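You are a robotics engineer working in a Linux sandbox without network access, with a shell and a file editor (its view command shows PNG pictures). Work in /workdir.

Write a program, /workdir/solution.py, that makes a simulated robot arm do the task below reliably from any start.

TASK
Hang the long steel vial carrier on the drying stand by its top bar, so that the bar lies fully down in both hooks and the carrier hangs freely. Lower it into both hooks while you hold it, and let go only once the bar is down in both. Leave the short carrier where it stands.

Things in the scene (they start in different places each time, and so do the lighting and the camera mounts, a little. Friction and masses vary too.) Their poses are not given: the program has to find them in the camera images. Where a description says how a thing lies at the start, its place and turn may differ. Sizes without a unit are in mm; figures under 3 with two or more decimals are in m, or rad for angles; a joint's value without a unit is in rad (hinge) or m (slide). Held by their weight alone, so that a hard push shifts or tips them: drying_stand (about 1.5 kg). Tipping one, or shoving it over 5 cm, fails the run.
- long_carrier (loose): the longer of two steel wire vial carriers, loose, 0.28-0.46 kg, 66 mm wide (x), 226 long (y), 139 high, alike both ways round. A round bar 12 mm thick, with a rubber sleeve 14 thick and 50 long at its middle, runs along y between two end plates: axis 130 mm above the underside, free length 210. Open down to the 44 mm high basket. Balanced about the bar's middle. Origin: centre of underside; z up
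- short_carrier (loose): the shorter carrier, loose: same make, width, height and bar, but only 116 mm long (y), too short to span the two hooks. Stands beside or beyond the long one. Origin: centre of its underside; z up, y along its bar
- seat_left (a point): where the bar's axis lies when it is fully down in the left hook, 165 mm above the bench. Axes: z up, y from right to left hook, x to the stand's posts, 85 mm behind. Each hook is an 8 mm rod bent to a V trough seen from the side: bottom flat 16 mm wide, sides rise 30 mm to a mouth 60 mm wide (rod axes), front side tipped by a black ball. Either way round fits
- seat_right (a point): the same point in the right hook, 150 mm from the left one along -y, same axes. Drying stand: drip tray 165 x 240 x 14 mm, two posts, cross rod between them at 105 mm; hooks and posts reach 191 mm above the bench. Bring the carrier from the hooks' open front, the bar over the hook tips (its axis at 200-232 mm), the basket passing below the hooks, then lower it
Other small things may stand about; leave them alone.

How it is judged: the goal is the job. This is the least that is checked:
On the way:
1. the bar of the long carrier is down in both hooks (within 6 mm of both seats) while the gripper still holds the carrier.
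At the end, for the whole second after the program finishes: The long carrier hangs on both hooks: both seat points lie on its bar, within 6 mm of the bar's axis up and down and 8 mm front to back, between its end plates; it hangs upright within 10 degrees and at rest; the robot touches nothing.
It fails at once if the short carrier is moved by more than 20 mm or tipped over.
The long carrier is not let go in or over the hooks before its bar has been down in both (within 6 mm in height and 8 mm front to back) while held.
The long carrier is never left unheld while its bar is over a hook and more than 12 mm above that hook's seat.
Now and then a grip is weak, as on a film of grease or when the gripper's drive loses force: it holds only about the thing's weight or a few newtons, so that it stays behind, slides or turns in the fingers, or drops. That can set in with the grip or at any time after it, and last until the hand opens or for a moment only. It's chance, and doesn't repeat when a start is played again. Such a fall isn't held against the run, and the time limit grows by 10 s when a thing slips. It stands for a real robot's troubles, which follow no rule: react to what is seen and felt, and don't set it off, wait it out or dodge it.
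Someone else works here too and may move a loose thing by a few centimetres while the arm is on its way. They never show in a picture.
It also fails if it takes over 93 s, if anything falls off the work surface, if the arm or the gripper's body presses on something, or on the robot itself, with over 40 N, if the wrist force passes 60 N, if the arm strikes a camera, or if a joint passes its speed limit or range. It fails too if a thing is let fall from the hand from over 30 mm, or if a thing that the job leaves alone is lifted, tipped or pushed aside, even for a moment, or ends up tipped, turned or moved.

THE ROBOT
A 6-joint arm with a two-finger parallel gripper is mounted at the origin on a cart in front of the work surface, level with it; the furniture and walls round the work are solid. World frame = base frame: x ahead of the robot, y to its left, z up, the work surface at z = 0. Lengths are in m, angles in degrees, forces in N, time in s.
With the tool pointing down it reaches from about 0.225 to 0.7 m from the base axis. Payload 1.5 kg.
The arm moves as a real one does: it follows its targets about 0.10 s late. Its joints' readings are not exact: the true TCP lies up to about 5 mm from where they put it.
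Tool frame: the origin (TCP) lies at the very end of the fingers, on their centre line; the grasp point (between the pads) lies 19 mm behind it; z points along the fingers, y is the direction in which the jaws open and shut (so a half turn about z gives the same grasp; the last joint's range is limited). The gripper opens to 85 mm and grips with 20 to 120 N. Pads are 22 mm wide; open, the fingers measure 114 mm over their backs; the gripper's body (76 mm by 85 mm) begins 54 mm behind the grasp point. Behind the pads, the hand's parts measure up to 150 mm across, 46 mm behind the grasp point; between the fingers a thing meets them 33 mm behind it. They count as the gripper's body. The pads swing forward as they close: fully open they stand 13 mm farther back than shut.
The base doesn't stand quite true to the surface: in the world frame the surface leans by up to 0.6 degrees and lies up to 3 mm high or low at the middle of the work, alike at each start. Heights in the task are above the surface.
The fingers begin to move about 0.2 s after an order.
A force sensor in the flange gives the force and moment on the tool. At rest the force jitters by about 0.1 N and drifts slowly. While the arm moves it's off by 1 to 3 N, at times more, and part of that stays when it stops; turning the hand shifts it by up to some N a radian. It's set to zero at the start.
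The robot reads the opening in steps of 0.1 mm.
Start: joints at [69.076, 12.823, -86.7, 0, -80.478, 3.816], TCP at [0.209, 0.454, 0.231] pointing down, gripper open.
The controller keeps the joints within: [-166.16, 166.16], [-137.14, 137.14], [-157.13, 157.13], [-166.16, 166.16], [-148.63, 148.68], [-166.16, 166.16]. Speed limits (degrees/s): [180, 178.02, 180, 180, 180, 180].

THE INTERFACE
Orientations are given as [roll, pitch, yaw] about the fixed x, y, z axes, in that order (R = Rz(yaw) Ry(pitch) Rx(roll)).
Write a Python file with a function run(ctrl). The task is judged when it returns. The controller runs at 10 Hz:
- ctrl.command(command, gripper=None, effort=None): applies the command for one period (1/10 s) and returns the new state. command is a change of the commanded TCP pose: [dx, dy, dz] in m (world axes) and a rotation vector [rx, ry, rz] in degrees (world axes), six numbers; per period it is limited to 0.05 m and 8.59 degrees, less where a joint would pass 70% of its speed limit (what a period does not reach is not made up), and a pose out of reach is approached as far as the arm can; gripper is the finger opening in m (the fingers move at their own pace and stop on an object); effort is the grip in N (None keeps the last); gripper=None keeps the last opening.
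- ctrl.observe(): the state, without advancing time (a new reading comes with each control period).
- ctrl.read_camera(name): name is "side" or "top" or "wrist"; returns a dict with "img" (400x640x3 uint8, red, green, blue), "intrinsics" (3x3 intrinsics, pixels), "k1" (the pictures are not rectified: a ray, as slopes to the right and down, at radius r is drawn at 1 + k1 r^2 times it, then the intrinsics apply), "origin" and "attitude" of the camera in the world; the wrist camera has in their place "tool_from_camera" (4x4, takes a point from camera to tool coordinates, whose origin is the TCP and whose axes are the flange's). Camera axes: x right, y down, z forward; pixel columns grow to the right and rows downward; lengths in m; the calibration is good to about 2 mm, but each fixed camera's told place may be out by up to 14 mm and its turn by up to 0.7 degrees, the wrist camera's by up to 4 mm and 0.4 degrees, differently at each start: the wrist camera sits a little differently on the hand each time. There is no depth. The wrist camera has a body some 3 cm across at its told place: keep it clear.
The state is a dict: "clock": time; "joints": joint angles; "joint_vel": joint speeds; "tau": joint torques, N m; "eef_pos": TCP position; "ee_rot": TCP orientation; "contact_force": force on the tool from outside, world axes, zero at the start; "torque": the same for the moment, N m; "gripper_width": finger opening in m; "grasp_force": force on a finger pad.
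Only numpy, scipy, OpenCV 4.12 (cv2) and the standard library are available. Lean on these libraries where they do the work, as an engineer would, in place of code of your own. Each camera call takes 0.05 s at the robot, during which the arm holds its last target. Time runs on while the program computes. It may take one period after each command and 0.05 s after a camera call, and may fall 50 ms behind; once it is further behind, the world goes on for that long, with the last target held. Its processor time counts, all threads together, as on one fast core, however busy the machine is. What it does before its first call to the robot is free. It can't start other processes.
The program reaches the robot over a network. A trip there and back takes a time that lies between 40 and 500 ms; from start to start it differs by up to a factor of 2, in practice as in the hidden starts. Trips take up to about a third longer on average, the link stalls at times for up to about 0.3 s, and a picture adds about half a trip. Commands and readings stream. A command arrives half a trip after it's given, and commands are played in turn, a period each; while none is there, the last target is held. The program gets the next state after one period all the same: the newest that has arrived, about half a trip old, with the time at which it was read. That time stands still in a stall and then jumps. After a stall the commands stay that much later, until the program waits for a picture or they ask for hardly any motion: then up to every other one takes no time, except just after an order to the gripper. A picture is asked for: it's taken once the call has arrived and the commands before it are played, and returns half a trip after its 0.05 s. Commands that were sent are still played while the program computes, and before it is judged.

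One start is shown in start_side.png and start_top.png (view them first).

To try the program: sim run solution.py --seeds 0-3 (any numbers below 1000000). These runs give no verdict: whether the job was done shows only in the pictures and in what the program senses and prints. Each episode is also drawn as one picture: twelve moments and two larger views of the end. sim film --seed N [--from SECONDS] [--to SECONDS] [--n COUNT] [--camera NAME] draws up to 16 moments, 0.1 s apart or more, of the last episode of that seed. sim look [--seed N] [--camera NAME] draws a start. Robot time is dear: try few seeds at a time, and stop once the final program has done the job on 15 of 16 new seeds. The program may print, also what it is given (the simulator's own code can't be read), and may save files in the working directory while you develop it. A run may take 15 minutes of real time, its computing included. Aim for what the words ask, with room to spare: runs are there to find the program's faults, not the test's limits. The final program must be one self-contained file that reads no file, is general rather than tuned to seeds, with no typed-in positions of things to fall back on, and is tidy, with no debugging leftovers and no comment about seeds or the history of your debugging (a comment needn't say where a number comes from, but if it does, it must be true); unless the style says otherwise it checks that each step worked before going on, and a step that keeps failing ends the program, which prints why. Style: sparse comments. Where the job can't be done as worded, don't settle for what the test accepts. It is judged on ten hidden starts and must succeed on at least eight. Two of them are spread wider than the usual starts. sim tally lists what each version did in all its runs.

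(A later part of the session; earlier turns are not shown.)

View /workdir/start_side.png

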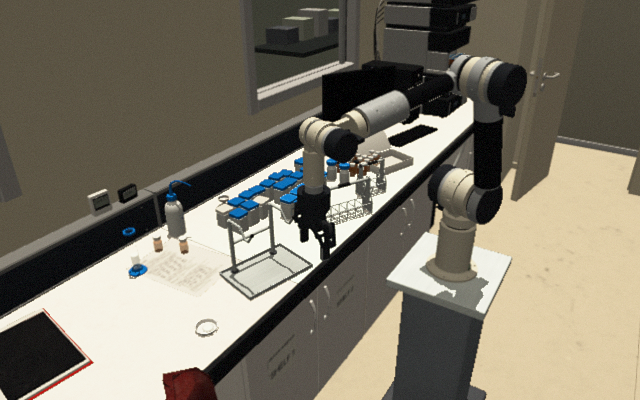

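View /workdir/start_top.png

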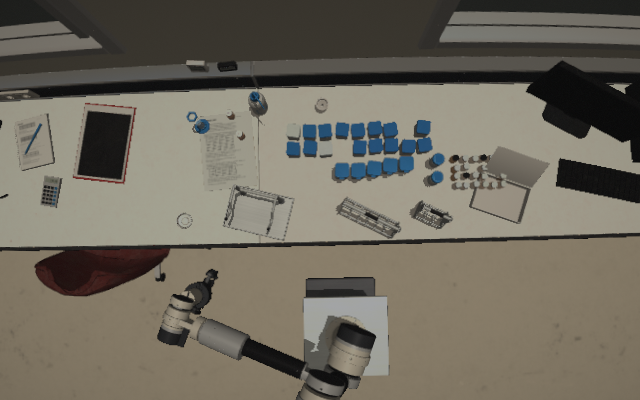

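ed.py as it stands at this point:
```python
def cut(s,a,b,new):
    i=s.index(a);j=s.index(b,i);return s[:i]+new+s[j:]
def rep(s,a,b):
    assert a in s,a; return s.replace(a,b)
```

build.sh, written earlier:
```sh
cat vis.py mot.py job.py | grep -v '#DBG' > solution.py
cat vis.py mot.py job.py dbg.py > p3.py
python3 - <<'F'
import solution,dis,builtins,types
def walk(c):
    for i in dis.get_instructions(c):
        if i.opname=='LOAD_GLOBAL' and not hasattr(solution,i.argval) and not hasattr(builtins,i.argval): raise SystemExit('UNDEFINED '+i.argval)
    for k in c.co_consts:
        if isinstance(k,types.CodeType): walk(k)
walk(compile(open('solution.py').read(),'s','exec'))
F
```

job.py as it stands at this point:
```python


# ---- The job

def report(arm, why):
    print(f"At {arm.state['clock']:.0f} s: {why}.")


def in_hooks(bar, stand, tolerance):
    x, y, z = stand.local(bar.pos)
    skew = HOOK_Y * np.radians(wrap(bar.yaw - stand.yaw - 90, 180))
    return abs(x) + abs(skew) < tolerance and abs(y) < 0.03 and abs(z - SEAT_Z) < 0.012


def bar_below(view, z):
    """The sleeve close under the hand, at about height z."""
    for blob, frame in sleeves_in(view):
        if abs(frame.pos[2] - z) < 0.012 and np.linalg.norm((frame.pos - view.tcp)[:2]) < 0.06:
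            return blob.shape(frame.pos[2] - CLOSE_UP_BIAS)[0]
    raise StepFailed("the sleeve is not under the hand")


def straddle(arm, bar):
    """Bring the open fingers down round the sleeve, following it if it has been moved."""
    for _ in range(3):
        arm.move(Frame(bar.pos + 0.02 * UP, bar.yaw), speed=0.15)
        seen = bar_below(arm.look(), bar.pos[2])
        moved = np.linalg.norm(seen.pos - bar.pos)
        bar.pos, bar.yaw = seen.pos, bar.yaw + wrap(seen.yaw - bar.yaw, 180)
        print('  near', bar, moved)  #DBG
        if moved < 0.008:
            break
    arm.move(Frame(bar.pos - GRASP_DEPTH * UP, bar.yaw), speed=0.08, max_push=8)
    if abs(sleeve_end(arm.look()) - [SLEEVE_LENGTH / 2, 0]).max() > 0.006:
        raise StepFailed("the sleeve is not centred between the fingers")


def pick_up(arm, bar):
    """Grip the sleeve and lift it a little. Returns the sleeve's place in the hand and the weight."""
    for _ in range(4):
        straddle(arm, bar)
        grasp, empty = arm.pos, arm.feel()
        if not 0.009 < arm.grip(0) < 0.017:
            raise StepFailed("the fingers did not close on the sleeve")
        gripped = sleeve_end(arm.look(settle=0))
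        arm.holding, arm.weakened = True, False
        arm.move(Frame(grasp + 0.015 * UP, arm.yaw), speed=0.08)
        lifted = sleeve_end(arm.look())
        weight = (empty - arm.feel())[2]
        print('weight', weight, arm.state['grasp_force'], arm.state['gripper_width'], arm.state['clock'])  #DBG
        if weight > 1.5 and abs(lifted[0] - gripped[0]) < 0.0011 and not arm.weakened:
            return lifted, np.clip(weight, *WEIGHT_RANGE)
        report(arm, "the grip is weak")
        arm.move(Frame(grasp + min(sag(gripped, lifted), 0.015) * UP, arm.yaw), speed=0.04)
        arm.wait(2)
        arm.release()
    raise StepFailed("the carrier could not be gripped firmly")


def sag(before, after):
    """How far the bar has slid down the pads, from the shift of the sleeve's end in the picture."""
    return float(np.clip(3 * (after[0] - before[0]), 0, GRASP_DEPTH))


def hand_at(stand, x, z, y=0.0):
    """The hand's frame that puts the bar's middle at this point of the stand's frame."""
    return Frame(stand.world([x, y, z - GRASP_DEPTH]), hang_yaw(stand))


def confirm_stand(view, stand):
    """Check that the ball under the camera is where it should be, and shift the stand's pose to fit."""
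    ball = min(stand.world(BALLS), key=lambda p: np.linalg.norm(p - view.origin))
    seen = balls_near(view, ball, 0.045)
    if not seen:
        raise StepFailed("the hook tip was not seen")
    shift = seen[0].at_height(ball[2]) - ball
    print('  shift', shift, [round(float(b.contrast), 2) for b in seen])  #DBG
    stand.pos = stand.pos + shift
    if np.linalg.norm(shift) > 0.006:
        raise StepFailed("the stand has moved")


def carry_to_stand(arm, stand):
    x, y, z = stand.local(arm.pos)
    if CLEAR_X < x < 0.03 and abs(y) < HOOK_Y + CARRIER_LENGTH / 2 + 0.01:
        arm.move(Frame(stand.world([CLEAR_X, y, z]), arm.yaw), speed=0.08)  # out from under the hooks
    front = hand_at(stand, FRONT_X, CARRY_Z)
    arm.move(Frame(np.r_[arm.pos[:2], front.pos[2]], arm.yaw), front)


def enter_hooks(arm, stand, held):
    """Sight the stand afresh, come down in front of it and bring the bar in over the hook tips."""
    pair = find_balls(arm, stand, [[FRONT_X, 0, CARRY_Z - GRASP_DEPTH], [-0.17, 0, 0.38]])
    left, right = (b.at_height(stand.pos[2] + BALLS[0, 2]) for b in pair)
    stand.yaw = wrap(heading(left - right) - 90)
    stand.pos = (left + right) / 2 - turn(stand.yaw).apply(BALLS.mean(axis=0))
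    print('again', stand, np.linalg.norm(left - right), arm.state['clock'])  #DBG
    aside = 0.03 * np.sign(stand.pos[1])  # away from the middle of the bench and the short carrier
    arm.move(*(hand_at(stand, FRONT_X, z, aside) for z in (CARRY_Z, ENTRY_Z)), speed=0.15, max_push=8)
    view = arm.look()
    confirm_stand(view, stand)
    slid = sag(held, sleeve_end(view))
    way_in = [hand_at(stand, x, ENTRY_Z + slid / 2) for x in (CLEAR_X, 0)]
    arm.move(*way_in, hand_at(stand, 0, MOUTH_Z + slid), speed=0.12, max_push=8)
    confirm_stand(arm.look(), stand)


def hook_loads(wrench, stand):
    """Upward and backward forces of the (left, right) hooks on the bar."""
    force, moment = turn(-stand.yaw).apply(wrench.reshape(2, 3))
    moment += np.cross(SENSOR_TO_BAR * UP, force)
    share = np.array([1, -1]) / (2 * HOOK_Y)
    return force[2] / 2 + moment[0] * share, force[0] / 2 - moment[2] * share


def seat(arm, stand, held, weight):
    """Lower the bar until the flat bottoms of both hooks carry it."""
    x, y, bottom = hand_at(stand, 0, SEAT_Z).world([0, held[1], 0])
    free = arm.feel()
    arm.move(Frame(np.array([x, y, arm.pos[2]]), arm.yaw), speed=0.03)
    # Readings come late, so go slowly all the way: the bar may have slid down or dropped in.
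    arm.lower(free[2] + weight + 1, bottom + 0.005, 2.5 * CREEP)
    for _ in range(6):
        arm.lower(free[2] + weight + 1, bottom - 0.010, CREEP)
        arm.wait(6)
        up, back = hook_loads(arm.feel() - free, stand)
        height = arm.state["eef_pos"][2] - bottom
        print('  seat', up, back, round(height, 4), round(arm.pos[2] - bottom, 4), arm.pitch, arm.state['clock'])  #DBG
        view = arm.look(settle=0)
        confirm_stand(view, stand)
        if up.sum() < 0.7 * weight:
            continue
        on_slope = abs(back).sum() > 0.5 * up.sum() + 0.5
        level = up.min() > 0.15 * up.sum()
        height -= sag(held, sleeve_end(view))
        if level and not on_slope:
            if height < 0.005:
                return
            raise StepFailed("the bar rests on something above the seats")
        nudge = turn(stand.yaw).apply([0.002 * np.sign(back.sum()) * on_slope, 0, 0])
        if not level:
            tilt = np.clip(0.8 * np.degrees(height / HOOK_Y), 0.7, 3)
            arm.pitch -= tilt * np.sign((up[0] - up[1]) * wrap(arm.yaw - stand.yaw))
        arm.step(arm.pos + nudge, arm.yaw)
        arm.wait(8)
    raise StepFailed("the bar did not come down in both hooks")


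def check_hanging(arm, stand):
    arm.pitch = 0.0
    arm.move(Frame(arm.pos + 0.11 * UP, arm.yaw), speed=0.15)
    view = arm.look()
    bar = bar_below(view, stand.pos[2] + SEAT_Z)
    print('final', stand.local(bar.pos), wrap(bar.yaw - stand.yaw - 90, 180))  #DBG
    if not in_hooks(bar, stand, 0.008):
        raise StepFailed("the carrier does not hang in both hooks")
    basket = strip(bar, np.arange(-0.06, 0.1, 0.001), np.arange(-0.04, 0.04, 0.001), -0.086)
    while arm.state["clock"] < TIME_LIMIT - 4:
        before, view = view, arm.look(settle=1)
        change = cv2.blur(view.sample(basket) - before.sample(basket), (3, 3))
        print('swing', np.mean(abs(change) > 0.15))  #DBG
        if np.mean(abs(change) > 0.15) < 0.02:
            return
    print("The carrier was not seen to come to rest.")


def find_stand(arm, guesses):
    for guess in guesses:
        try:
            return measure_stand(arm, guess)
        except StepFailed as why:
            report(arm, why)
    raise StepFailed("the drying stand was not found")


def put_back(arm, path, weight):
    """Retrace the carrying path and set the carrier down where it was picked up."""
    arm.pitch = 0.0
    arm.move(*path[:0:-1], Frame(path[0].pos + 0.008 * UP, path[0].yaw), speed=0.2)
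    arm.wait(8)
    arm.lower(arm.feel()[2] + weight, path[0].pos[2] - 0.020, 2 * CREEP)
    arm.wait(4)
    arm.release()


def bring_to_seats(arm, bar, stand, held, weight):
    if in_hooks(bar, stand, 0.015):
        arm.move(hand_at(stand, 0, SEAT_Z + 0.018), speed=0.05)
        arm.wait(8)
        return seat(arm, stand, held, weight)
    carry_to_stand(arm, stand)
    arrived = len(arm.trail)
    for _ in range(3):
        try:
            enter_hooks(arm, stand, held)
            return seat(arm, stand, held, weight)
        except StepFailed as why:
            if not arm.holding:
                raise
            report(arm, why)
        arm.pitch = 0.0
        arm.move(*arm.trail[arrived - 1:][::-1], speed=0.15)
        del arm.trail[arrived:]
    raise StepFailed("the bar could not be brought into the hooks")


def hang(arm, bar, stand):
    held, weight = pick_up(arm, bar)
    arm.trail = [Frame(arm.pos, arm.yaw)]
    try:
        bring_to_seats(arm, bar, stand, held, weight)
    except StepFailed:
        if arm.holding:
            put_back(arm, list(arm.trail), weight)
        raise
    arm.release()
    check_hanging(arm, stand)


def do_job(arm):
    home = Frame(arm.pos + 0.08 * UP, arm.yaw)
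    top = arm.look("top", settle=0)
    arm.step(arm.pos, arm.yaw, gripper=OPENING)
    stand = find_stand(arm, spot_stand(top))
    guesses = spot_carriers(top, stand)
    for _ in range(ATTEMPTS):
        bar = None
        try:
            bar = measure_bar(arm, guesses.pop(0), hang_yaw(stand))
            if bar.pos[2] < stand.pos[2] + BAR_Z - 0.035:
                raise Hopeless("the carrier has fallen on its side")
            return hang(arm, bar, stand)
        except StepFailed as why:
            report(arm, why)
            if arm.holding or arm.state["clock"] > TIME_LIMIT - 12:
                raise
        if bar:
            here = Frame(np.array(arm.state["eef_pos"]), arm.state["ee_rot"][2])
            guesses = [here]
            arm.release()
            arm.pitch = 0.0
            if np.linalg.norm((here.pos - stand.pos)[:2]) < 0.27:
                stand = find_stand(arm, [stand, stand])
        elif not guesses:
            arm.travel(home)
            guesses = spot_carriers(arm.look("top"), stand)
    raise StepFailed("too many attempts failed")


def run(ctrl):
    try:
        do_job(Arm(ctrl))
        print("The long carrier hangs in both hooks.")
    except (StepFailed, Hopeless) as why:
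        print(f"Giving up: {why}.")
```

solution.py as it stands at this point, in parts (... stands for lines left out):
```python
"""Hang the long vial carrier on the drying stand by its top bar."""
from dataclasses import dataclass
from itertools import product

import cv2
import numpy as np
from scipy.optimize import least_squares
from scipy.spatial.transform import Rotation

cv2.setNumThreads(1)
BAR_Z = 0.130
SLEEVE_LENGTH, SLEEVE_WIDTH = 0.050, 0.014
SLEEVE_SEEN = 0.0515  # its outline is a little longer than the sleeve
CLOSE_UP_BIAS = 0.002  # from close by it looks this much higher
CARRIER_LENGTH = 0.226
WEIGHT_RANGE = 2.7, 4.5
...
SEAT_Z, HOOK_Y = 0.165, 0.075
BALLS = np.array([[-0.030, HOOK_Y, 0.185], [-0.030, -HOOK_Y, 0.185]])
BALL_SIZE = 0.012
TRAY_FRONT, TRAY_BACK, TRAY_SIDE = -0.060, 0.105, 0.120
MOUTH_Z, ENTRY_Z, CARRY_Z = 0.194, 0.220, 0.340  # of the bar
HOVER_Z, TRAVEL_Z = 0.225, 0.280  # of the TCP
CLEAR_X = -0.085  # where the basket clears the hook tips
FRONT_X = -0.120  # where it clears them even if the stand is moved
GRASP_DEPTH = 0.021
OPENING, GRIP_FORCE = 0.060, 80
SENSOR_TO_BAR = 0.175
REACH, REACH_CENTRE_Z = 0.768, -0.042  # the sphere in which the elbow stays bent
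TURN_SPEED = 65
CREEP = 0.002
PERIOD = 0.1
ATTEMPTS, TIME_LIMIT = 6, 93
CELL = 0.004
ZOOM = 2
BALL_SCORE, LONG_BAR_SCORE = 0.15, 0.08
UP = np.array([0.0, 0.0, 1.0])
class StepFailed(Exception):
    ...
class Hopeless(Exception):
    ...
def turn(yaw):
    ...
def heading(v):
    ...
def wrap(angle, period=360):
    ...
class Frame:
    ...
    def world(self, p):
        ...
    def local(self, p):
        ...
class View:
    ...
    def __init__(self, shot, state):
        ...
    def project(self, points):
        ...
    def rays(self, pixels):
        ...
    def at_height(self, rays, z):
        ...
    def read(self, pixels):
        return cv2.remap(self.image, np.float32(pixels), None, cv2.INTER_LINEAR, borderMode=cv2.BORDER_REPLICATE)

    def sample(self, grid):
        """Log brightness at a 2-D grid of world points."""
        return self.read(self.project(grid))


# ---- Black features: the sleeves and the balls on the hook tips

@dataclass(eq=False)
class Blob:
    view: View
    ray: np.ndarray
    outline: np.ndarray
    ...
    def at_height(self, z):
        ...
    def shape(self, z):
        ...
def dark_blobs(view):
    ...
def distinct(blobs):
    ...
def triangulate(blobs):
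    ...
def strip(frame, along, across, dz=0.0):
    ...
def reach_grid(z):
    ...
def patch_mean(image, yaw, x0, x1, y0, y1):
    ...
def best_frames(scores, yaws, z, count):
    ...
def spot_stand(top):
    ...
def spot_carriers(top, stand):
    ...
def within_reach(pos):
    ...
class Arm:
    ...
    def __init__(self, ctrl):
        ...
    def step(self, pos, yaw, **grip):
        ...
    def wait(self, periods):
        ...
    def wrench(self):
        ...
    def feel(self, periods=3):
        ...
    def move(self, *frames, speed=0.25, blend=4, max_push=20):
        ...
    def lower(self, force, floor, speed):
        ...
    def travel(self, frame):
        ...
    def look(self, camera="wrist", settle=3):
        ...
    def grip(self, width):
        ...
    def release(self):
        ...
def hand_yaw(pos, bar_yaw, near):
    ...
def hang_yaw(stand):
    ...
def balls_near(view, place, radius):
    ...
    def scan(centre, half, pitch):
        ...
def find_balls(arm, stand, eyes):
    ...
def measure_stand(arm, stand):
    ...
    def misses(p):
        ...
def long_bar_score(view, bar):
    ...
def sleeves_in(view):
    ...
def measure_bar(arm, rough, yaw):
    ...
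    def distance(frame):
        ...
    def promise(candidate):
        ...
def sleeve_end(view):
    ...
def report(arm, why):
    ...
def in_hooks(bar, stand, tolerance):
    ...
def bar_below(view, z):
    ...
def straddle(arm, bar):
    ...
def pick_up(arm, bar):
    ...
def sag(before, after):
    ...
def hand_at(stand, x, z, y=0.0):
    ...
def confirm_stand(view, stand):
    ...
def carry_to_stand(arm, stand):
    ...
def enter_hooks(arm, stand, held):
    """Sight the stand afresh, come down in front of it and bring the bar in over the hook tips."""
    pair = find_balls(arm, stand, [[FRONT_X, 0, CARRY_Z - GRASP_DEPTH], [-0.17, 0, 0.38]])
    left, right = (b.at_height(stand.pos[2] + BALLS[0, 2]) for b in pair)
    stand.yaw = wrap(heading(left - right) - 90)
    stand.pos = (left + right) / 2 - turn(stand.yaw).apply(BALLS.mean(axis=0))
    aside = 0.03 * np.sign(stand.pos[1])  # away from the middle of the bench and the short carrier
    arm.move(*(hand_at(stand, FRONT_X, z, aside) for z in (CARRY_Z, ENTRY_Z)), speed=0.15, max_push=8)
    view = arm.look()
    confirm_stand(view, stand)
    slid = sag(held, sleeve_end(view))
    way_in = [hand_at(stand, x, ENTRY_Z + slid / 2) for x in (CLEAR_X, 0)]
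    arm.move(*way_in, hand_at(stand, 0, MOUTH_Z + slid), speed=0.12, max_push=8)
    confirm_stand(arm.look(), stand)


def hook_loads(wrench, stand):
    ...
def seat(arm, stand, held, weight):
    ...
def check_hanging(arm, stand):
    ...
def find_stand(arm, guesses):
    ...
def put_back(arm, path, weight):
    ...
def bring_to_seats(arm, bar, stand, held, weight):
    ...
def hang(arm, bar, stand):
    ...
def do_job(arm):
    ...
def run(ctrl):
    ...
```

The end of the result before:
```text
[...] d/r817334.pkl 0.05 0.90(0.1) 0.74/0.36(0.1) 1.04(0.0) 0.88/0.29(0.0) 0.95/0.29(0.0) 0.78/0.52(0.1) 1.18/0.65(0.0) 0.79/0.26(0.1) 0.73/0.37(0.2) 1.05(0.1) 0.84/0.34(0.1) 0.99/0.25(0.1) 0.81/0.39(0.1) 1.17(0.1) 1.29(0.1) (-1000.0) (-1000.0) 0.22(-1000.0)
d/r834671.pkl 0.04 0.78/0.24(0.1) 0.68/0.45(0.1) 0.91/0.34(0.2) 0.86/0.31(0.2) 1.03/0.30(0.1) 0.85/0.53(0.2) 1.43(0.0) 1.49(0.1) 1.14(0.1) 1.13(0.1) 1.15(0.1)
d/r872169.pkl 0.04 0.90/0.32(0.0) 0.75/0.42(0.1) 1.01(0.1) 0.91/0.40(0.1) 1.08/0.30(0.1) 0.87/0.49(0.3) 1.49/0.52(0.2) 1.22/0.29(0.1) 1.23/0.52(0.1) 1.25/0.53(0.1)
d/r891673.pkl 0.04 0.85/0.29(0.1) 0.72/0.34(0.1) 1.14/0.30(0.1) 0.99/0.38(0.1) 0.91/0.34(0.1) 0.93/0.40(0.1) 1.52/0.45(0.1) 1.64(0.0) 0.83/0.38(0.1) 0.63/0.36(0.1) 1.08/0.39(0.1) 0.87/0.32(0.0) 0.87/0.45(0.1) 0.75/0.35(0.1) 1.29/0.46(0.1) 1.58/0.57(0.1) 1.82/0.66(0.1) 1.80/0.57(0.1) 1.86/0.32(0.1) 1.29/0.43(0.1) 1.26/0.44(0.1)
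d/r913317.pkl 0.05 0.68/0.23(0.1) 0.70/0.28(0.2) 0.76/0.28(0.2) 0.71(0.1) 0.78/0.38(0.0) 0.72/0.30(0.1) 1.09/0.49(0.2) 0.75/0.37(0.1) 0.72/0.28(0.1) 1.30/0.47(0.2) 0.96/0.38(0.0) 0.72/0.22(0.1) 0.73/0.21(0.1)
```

```bash
cd /workdir; python3 -c "
from p3 import *
import pickle
D,L=pickle.load(open('d/r564054.pkl','rb'));d=D[-1];v=View(d,d['s']);im=d['img'][...,::-1].copy()
for b in balls_near(v,np.array([.419,.406,.179]),.045):
  p=v.project(b.at_height(.179));print(b.contrast,b.at_height(.179),p);cv2.circle(im,tuple(p.round().astype(int)),2,(0,0,255))
cv2.imwrite('m.png',cv2.resize(im[:250,50:450],None,fx=3,fy=3))"
```

View /workdir/m.png

```text
0.6087568 [0.419  0.4042 0.179 ] [193.472   63.6187]
0.2859473 [0.4368 0.4224 0.179 ] [271.8052   3.9348]
```

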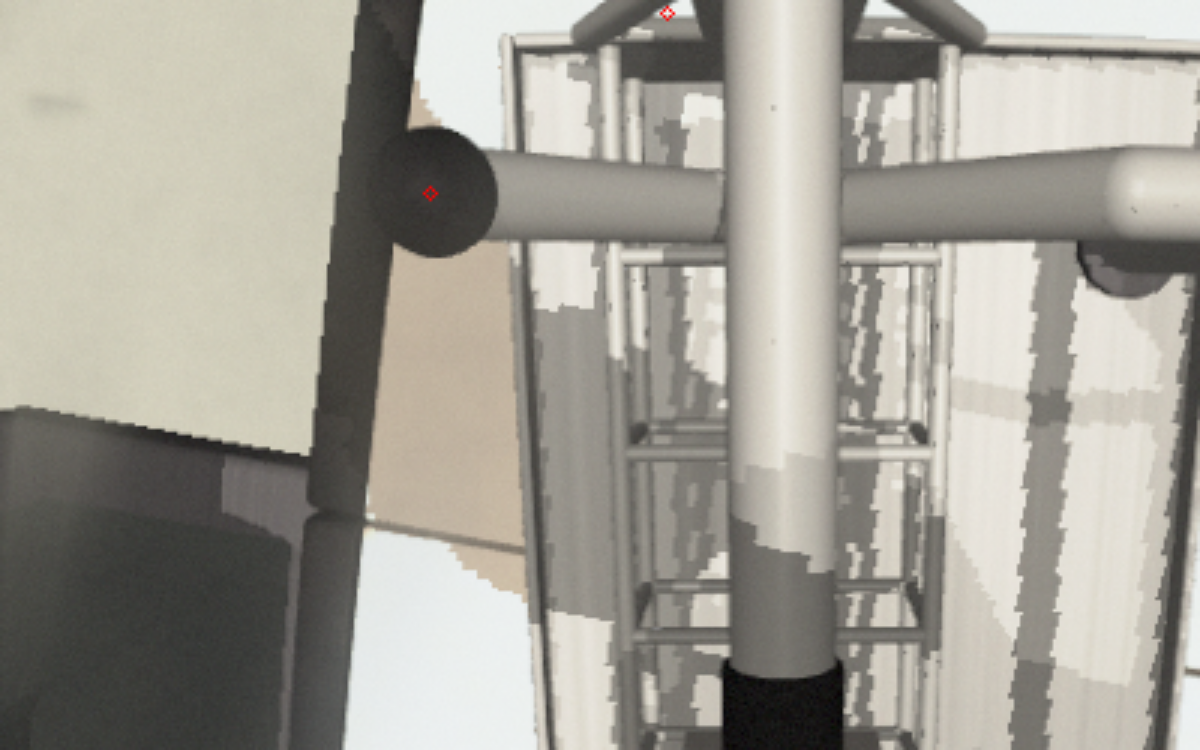

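```bash
cd /workdir; python3 - <<'E'
from ed import *
s=open('job.py').read()
s=cut(s,'    seen = balls_near(view, ball','def carry_to','''    seen = [(b.contrast, b.at_height(ball[2]) - ball) for b in balls_near(view, ball, 0.038)]
    if not seen:
        raise StepFailed("the hook tip was not seen")
    _, shift = max(seen, key=lambda s: s[0] * (2 if np.linalg.norm(s[1]) < 0.006 else 1))
    print('  shift', shift, [round(float(b[0]), 2) for b in seen])  #DBG
    stand.pos = stand.pos + shift
    if np.linalg.norm(shift) > 0.006:
        raise StepFailed("the stand has moved")


''')
open('job.py','w').write(s)
E
sed -i 's/= 0.194, /= 0.200, /' vis.py; sh build.sh && (sim run p3.py --seeds 9-10;sim run p3.py --seeds 14; sim run p3.py --seeds 25) | grep -v -E 'stereo|sleeve end|near'
```

```text
seed 9: ran (51.55 s, 2.08 s of it while the program computed)
  peaks (forces smoothed over 0.04 s; joint_speed as a share of its limit): {'wrist_N': 10.94, 'joint_speed': 0.5}; upsets: ['drying_stand was moved 22 mm at 25.8 s']
  printed:
      pairs [[0.53, 0.51]]
    stand <[ 0.4732  0.4053 -0.0028] 34.7> 0.0 [0.53, 0.51]
      pairs [[0.56, 0.56], [0.3, 0.56]]
    stand <[ 0.4735  0.4054 -0.0027] 34.8> 0.6 [0.56, 0.56]
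    sleeves [(0.281, 0.36, <[ 0.4964 -0.0071  0.1202] 54.9>)]
      bar [ 0.4963 -0.0052  0.1279] 0.0005 <[ 0.4958 -0.0062  0.129 ] 54.2> 0.34948435 0.28840473
    weight 4.327384494513239 77.8523576259613 0.011647999999999999 17.7583
      pairs [[0.55, 0.54], [0.25, 0.54]]
    again <[ 0.4731  0.405  -0.0027] 34.8> 0.15 21.6417
      shift [ 0.0016 -0.0009  0.    ] [0.8, 0.45]
      shift [-0.02   -0.0111  0.    ] [0.86]
    At 26 s: the stand has moved.
      pairs [[0.56, 0.57], [0.38, 0.57], [0.29, 0.57]]
    again <[ 0.4553  0.3943 -0.0027] 34.8> 0.1504996850440917 30.3167
      shift [ 0.0005 -0.0011  0.    ] [0.76, 0.45]
      shift [-0.0011 -0.0002  0.    ] [0.6]
      seat [6.8356 5.6198] [-1.3165 -0.7632] 0.0008 -0.001 0.0 45.7333
      shift [ 0.0003 -0.0002  0.    ] [0.75, 0.31]
    final [0.0003 0.0007 0.1614] 0.01912046438499715
    swing 0.000703125
    The long carrier hangs in both hooks.
    d/r637481.pkl end 50.0583
seed 10: ran (45.35 s, 2.06 s of it while the program computed)
  peaks (forces smoothed over 0.04 s; joint_speed as a share of its limit): {'wrist_N': 9.45, 'joint_speed': 0.38}
  printed:
      pairs [[0.76, 0.67]]
    stand <[ 0.4987  0.2717 -0.0054] 8.0> 0.0 [0.76, 0.67]
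      pairs [[0.92, 0.91], [0.92, 0.33], [0.24, 0.33]]
    stand <[ 0.4991  0.2716 -0.0057] 8.0> 0.33 [0.92, 0.91]
    sleeves [(0.289, 0.74, <[ 0.4669 -0.319   0.1204] -155.5>)]
      bar [ 0.467 -0.319  0.122] 0.0008 <[ 0.467  -0.3194  0.1275] -155.8> 0.7216157 0.43461367
    weight 4.457733329944363 77.81709551811218 0.011855999999999998 18.275
      pairs [[0.86, 0.8], [0.25, 0.8]]
    again <[ 0.4989  0.2715 -0.0057] 8.0> 0.1503961123847482 23.0667
      shift [ 0.0012 -0.0006  0.    ] [1.24, 0.4]
      shift [-0.0006 -0.      0.    ] [1.29]
      seat [6.3277 6.4941] [-1.8911 -1.7859] -0.0002 -0.0022 0.0 39.0
      shift [0.0003 0.0002 0.    ] [1.74]
    final [-0.0001  0.0004  0.1618] 0.2172749598900765
    swing 0.04375
    swing 0.01171875
    The long carrier hangs in both hooks.
    d/r743123.pkl end 43.8917
seed 9 drawn, picture: /workdir/pics/film_33_9.png
seed 10 drawn, picture: /workdir/pics/film_33_10.png
2 run
seed 14: ran (41.44 s, 1.69 s of it while the program computed)
  peaks (forces smoothed over 0.04 s; joint_speed as a share of its limit): {'wrist_N': 7.95, 'joint_speed': 0.49}
  printed:
      pairs [[0.29, 0.46]]
    stand <[ 0.4998  0.4213 -0.0052] 28.3> 0.0 [0.29, 0.46]
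      pairs [[0.62, 0.56]]
    stand <[ 0.5001  0.4214 -0.0048] 28.3> 0.66 [0.62, 0.56]
    sleeves [(0.28, 0.33, <[0.533  0.0688 0.1178] -153.6>)]
      bar [0.5339 0.0704 0.1218] 0.0002 <[0.5343 0.0706 0.126 ] -153.8> 0.29782188 0.32963696
    weight 4.468552348222512 77.84643888473511 0.011647999999999999 17.0167
      pairs [[0.33, 0.52]]
    again <[ 0.5004  0.4215 -0.0048] 28.2> 0.1509821156891396 20.8333
      shift [ 0.0014 -0.0004  0.    ] [0.74, 0.36]
      shift [-0.0018 -0.0001  0.    ] [0.77]
      seat [7.2243 4.7605] [-1.126  -0.6962] 0.001 -0.0009 0.0 36.2167
      shift [ 0.0001 -0.      0.    ] [1.0]
    final [0.0002 0.0018 0.1642] 0.3324143829790387
    swing 7.8125e-05
    The long carrier hangs in both hooks.
    d/r595805.pkl end 40.0
seed 14 drawn, picture: /workdir/pics/film_34_14.png
1 run
seed 25: ran (49.68 s, 1.95 s of it while the program computed)
  peaks (forces smoothed over 0.04 s; joint_speed as a share of its limit): {'wrist_N': 11.41, 'joint_speed': 0.32}
  printed:
      pairs [[0.82, 0.68]]
    stand <[ 0.4845  0.248  -0.0037] -4.6> 0.0 [0.82, 0.68]
      pairs [[1.03, 0.9], [1.03, 0.35]]
    stand <[ 0.4846  0.2481 -0.0035] -4.5> 0.39 [1.03, 0.9]
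    sleeves [(0.245, 0.73, <[ 0.4659 -0.3494  0.1225] 52.2>), (0.003, 0.12, <[ 0.5457 -0.3582  0.0626] 47.8>)]
      bar [ 0.4657 -0.3483  0.131 ] 0.0014 <[ 0.4647 -0.3509  0.1295] 51.9> 0.69497573 0.23438893
    weight 4.374195026554742 77.85269379615784 0.011751999999999999 20.9833
      pairs [[0.92, 0.82], [0.25, 0.82]]
    again <[ 0.4843  0.2479 -0.0035] -4.6> 0.1502152302990804 26.1
      shift [ 0.0008 -0.0014  0.    ] [1.25, 0.43]
      shift [-0.0001  0.0005  0.    ] [1.47]
      seat [7.9976 7.0887] [-0.9222 -0.8882] 0.0001 -0.0022 0.0 42.7083
      shift [ 0.0003 -0.      0.    ] [1.79, 0.37]
    final [-0.0008  0.001   0.162 ] 0.24996984393357025
    swing 0.00171875
    The long carrier hangs in both hooks.
    d/r641075.pkl end 48.1
seed 25 drawn, picture: /workdir/pics/film_35_25.png
1 run
```

```bash
cd /workdir; python3 - <<'E'
from ed import *
s=open('vis.py').read()
s=rep(s,'# ---- Black features: the sleeves and the balls on the hook tips','# ---- Black features')
s=rep(s,'by its top bar."""','by its top bar.\n\nUnits: m, degrees, N, s.\n"""')
open('vis.py','w').write(s)
E
sh build.sh; sed -n 1,50p solution.py; grep -n 'print\|seed\|open(' solution.py; sim run solution.py --seeds 1000-1003; sim run solution.py --seeds 1004-1007
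```

```text
"""Hang the long vial carrier on the drying stand by its top bar.

Units: m, degrees, N, s.
"""
from dataclasses import dataclass
from itertools import product

import cv2
import numpy as np
from scipy.optimize import least_squares
from scipy.spatial.transform import Rotation

cv2.setNumThreads(1)

BAR_Z = 0.130
SLEEVE_LENGTH, SLEEVE_WIDTH = 0.050, 0.014
SLEEVE_SEEN = 0.0515  # its outline is a little longer than the sleeve
CLOSE_UP_BIAS = 0.002  # from close by it looks this much higher
CARRIER_LENGTH = 0.226
WEIGHT_RANGE = 2.7, 4.5

# Stand frame: on the bench midway below the seats, x to the posts.
SEAT_Z, HOOK_Y = 0.165, 0.075
BALLS = np.array([[-0.030, HOOK_Y, 0.185], [-0.030, -HOOK_Y, 0.185]])
BALL_SIZE = 0.012
TRAY_FRONT, TRAY_BACK, TRAY_SIDE = -0.060, 0.105, 0.120

MOUTH_Z, ENTRY_Z, CARRY_Z = 0.200, 0.220, 0.340  # of the bar
HOVER_Z, TRAVEL_Z = 0.225, 0.280  # of the TCP
CLEAR_X = -0.085  # where the basket clears the hook tips
FRONT_X = -0.120  # where it clears them even if the stand is moved
GRASP_DEPTH = 0.021
OPENING, GRIP_FORCE = 0.060, 80
SENSOR_TO_BAR = 0.175
REACH, REACH_CENTRE_Z = 0.768, -0.042  # the sphere in which the elbow stays bent
TURN_SPEED = 65
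CREEP = 0.002
PERIOD = 0.1
ATTEMPTS, TIME_LIMIT = 6, 93

CELL = 0.004
ZOOM = 2
BALL_SCORE, LONG_BAR_SCORE = 0.15, 0.08
UP = np.array([0.0, 0.0, 1.0])


class StepFailed(Exception):
    """A step went wrong and may be tried again."""


504:    print(f"At {arm.state['clock']:.0f} s: {why}.")
655:    print("The carrier was not seen to come to rest.")
744:        print("The long carrier hangs in both hooks.")
746:        print(f"Giving up: {why}.")
seed 1000: ran (52.13 s, 1.93 s of it while the program computed)
  peaks (forces smoothed over 0.04 s; joint_speed as a share of its limit): {'wrist_N': 8.66, 'joint_speed': 0.3}; upsets: ['drying_stand was moved 30 mm at 25.2 s']
  printed:
    At 26 s: the stand has moved.
    The long carrier hangs in both hooks.
seed 1001: ran (56.09 s, 2.06 s of it while the program computed)
  peaks (forces smoothed over 0.04 s; joint_speed as a share of its limit): {'wrist_N': 8.59, 'joint_speed': 0.33}; upsets: ['drying_stand was moved 31 mm at 28.2 s']
  printed:
    At 30 s: the hook tip was not seen.
    The long carrier hangs in both hooks.
seed 1002: ran (41.18 s, 1.8 s of it while the program computed)
  peaks (forces smoothed over 0.04 s; joint_speed as a share of its limit): {'wrist_N': 9.6, 'joint_speed': 0.41}
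  printed:
    The long carrier hangs in both hooks.
seed 1003: ran (50.06 s, 1.93 s of it while the program computed)
  peaks (forces smoothed over 0.04 s; joint_speed as a share of its limit): {'wrist_N': 9.16, 'joint_speed': 0.41}; upsets: ['drying_stand was moved 34 mm at 24.0 s']
  printed:
    At 25 s: the stand has moved.
    The long carrier hangs in both hooks.
seed 1000 drawn, picture: /workdir/pics/film_39_1000.png
seed 1001 drawn, picture: /workdir/pics/film_39_1001.png
seed 1002 drawn, picture: /workdir/pics/film_39_1002.png
seed 1003 drawn, picture: /workdir/pics/film_39_1003.png
4 run
seed 1004: ran (58.93 s, 1.75 s of it while the program computed)
  peaks (forces smoothed over 0.04 s; joint_speed as a share of its limit): {'wrist_N': 10.67, 'joint_speed': 0.29}; upsets: ['drying_stand was moved 32 mm at 32.9 s']
  printed:
    At 18 s: the grip is weak.
    At 34 s: the stand has moved.
    The long carrier hangs in both hooks.
seed 1005: ran (45.19 s, 1.57 s of it while the program computed)
  peaks (forces smoothed over 0.04 s; joint_speed as a share of its limit): {'wrist_N': 12.37, 'joint_speed': 0.35}
  printed:
    The long carrier hangs in both hooks.
seed 1006: ran (57.19 s, 1.88 s of it while the program computed)
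  peaks (forces smoothed over 0.04 s; joint_speed as a share of its limit): {'wrist_N': 8.22, 'joint_speed': 0.35}; upsets: ['drying_stand was moved 27 mm at 27.8 s']
  printed:
    At 30 s: the hook tip was not seen.
    The long carrier hangs in both hooks.
seed 1007: ran (47.63 s, 1.87 s of it while the program computed)
  peaks (forces smoothed over 0.04 s; joint_speed as a share of its limit): {'wrist_N': 9.44, 'joint_speed': 0.4}; upsets: ['drying_stand was moved 19 mm at 22.7 s']
  printed:
    At 24 s: the stand has moved.
    The long carrier hangs in both hooks.
seed 1004 drawn, picture: /workdir/pics/film_43_1004.png
seed 1005 drawn, picture: /workdir/pics/film_43_1005.png
seed 1006 drawn, picture: /workdir/pics/film_43_1006.png
seed 1007 drawn, picture: /workdir/pics/film_43_1007.png
4 run
```

```bash
cd /workdir; f=$(sim film --seed 1001 --camera wrist --from 27.6 --to 33.6 --n 16 | grep -o '/workdir[^ ]*png'); cp $f m.png; f=$(sim film --seed 1006 --camera wrist --from 27.2 --to 33.2 --n 16 | grep -o '/workdir[^ ]*png'); cp $f m2.png
```

View /workdir/m.png

View /workdir/m2.png

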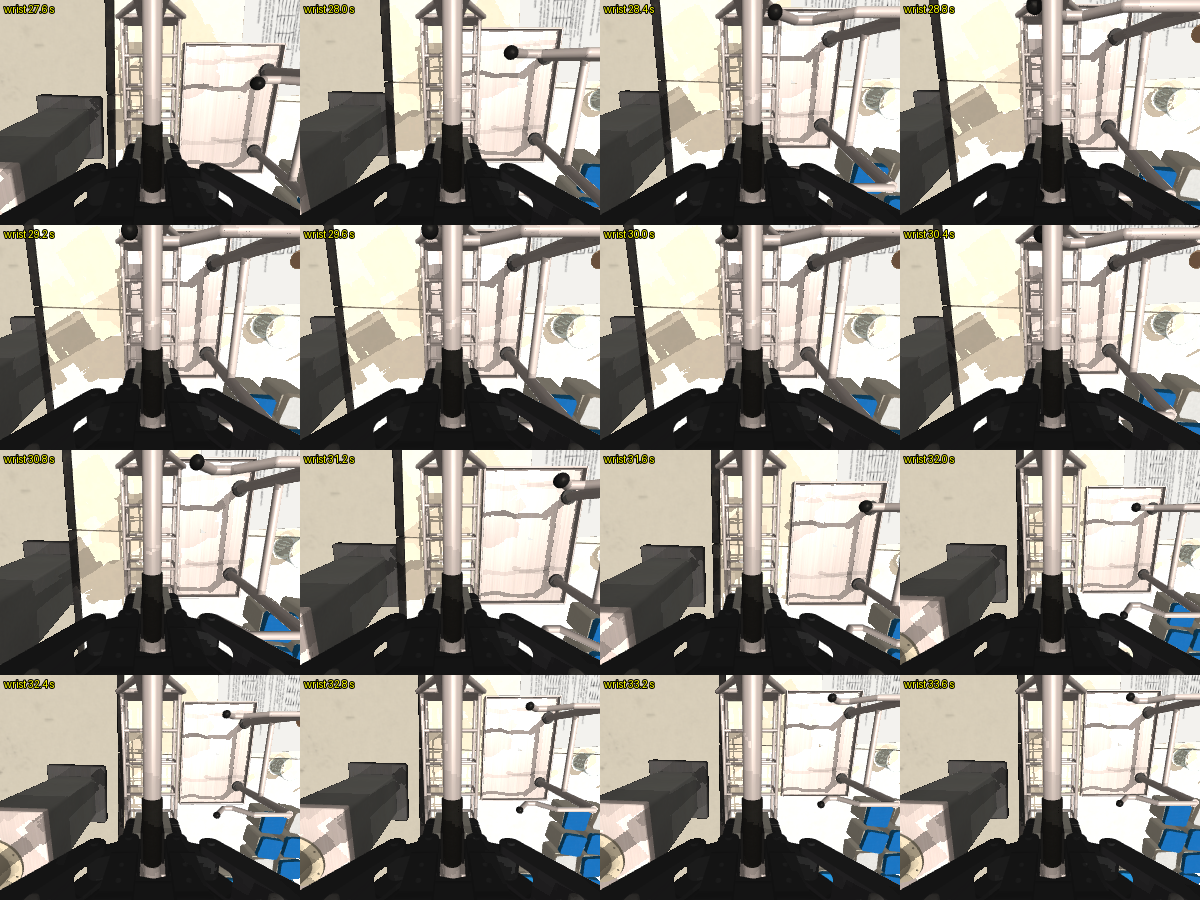

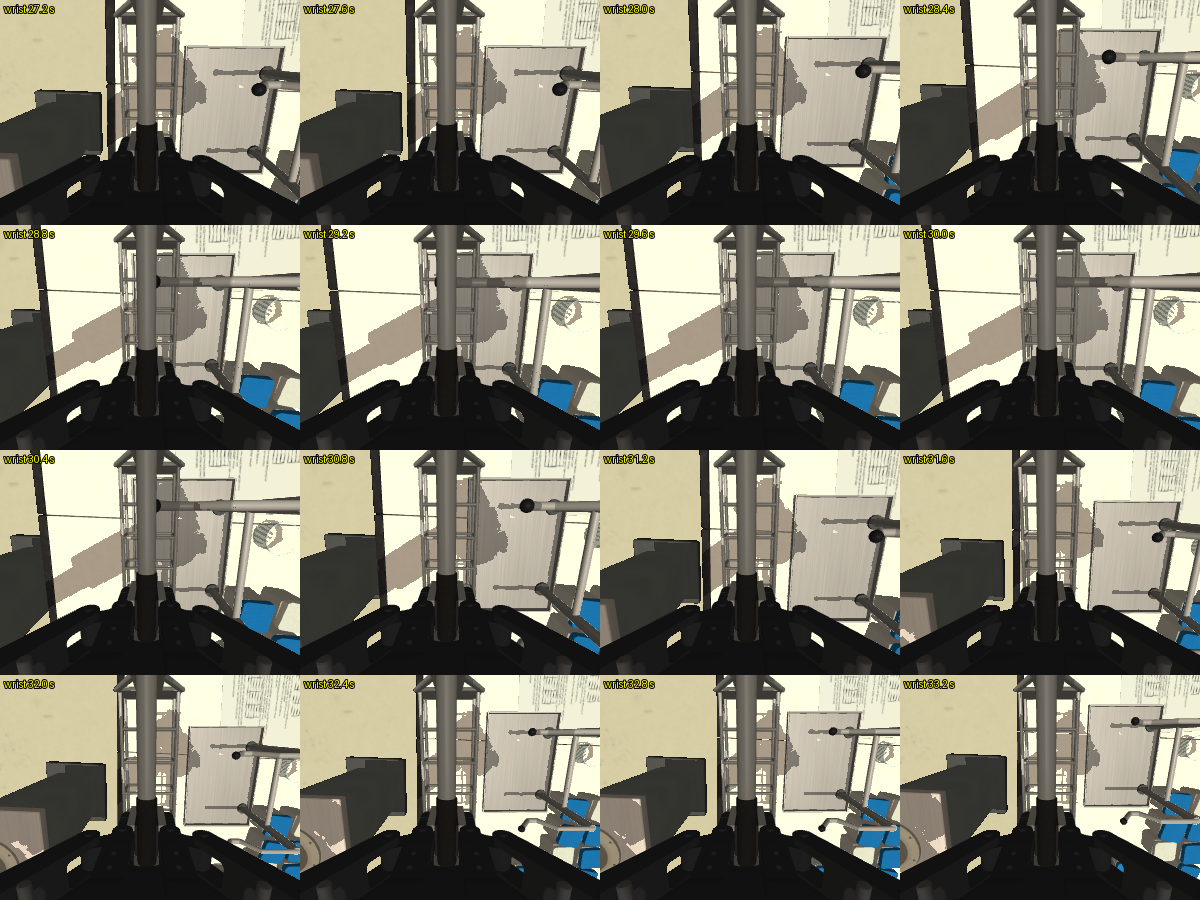

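```bash
cd /workdir; python3 - <<'E'
from ed import *
s=open('job.py').read()
s=rep(s,'''    arm.move(*(hand_at(stand, FRONT_X, z, aside) for z in (CARRY_Z, ENTRY_Z)), speed=0.15, max_push=8)
''','''    way_down = [hand_at(stand, FRONT_X, z, aside) for z in (CARRY_Z, ENTRY_Z)]
    way_up_close = [hand_at(stand, x, ENTRY_Z) for x in (CLEAR_X, TIPS_X)]
    arm.move(*way_down, *way_up_close, speed=0.15, max_push=8)
''').replace('way_up_close','to_tips')
s=rep(s,'slid / 2) for x in (CLEAR_X, 0)','slid / 2) for x in (TIPS_X, 0)')
open('job.py','w').write(s)
s=open('vis.py').read()
s=rep(s,'CLEAR_X = -0.085  # where the basket clears the hook tips','TIPS_X = -0.064  # where the end plates stop just short of the hook tips\nCLEAR_X = -0.085  # where the basket clears them')
open('vis.py','w').write(s)
E
sh build.sh && sim run solution.py --seeds 2000-2003 && sim run solution.py --seeds 2004-2007
```

```text
seed 2000: ran (81.07 s, 3.47 s of it while the program computed)
  peaks (forces smoothed over 0.04 s; joint_speed as a share of its limit): {'wrist_N': 1.82, 'joint_speed': 0.48}
  printed:
    At 20 s: no carrier was found at this place.
    At 27 s: no carrier was found at this place.
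    At 40 s: no carrier was found at this place.
    At 56 s: no carrier was found at this place.
    At 63 s: no carrier was found at this place.
    At 75 s: no carrier was found at this place.
    Giving up: too many attempts failed.
seed 2001: ran (47.92 s, 1.34 s of it while the program computed)
  peaks (forces smoothed over 0.04 s; joint_speed as a share of its limit): {'wrist_N': 9.44, 'joint_speed': 0.44}
  printed:
    The long carrier hangs in both hooks.
seed 2002: ran (48.98 s, 1.9 s of it while the program computed)
  peaks (forces smoothed over 0.04 s; joint_speed as a share of its limit): {'wrist_N': 10.74, 'joint_speed': 0.31}
  printed:
    The long carrier hangs in both hooks.
seed 2003: ran (42.0 s, 1.5 s of it while the program computed)
  peaks (forces smoothed over 0.04 s; joint_speed as a share of its limit): {'wrist_N': 8.12, 'joint_speed': 0.38}
  printed:
    The long carrier hangs in both hooks.
seed 2000 drawn, picture: /workdir/pics/film_47_2000.png
seed 2001 drawn, picture: /workdir/pics/film_47_2001.png
seed 2002 drawn, picture: /workdir/pics/film_47_2002.png
seed 2003 drawn, picture: /workdir/pics/film_47_2003.png
4 run
seed 2004: ran (52.08 s, 1.77 s of it while the program computed)
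  peaks (forces smoothed over 0.04 s; joint_speed as a share of its limit): {'wrist_N': 8.38, 'joint_speed': 0.52}; upsets: ['drying_stand was moved 35 mm at 25.2 s']
  printed:
    At 27 s: the stand has moved.
    The long carrier hangs in both hooks.
seed 2005: ran (50.11 s, 1.86 s of it while the program computed)
  peaks (forces smoothed over 0.04 s; joint_speed as a share of its limit): {'wrist_N': 8.25, 'joint_speed': 0.37}; upsets: ['drying_stand was moved 27 mm at 24.2 s']
  printed:
    At 25 s: the stand has moved.
    The long carrier hangs in both hooks.
seed 2006: ran (53.73 s, 1.73 s of it while the program computed)
  peaks (forces smoothed over 0.04 s; joint_speed as a share of its limit): {'wrist_N': 9.46, 'joint_speed': 0.24}; upsets: ['drying_stand was moved 24 mm at 25.4 s']
  printed:
    At 27 s: the stand has moved.
    The long carrier hangs in both hooks.
seed 2007: ran (51.38 s, 2.1 s of it while the program computed)
  peaks (forces smoothed over 0.04 s; joint_speed as a share of its limit): {'wrist_N': 8.92, 'joint_speed': 0.5}; upsets: ['drying_stand was moved 34 mm at 23.5 s']
  printed:
    At 25 s: the stand has moved.
    The long carrier hangs in both hooks.
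seed 2004 drawn, picture: /workdir/pics/film_51_2004.png
seed 2005 drawn, picture: /workdir/pics/film_51_2005.png
seed 2006 drawn, picture: /workdir/pics/film_51_2006.png
seed 2007 drawn, picture: /workdir/pics/film_51_2007.png
4 run
```

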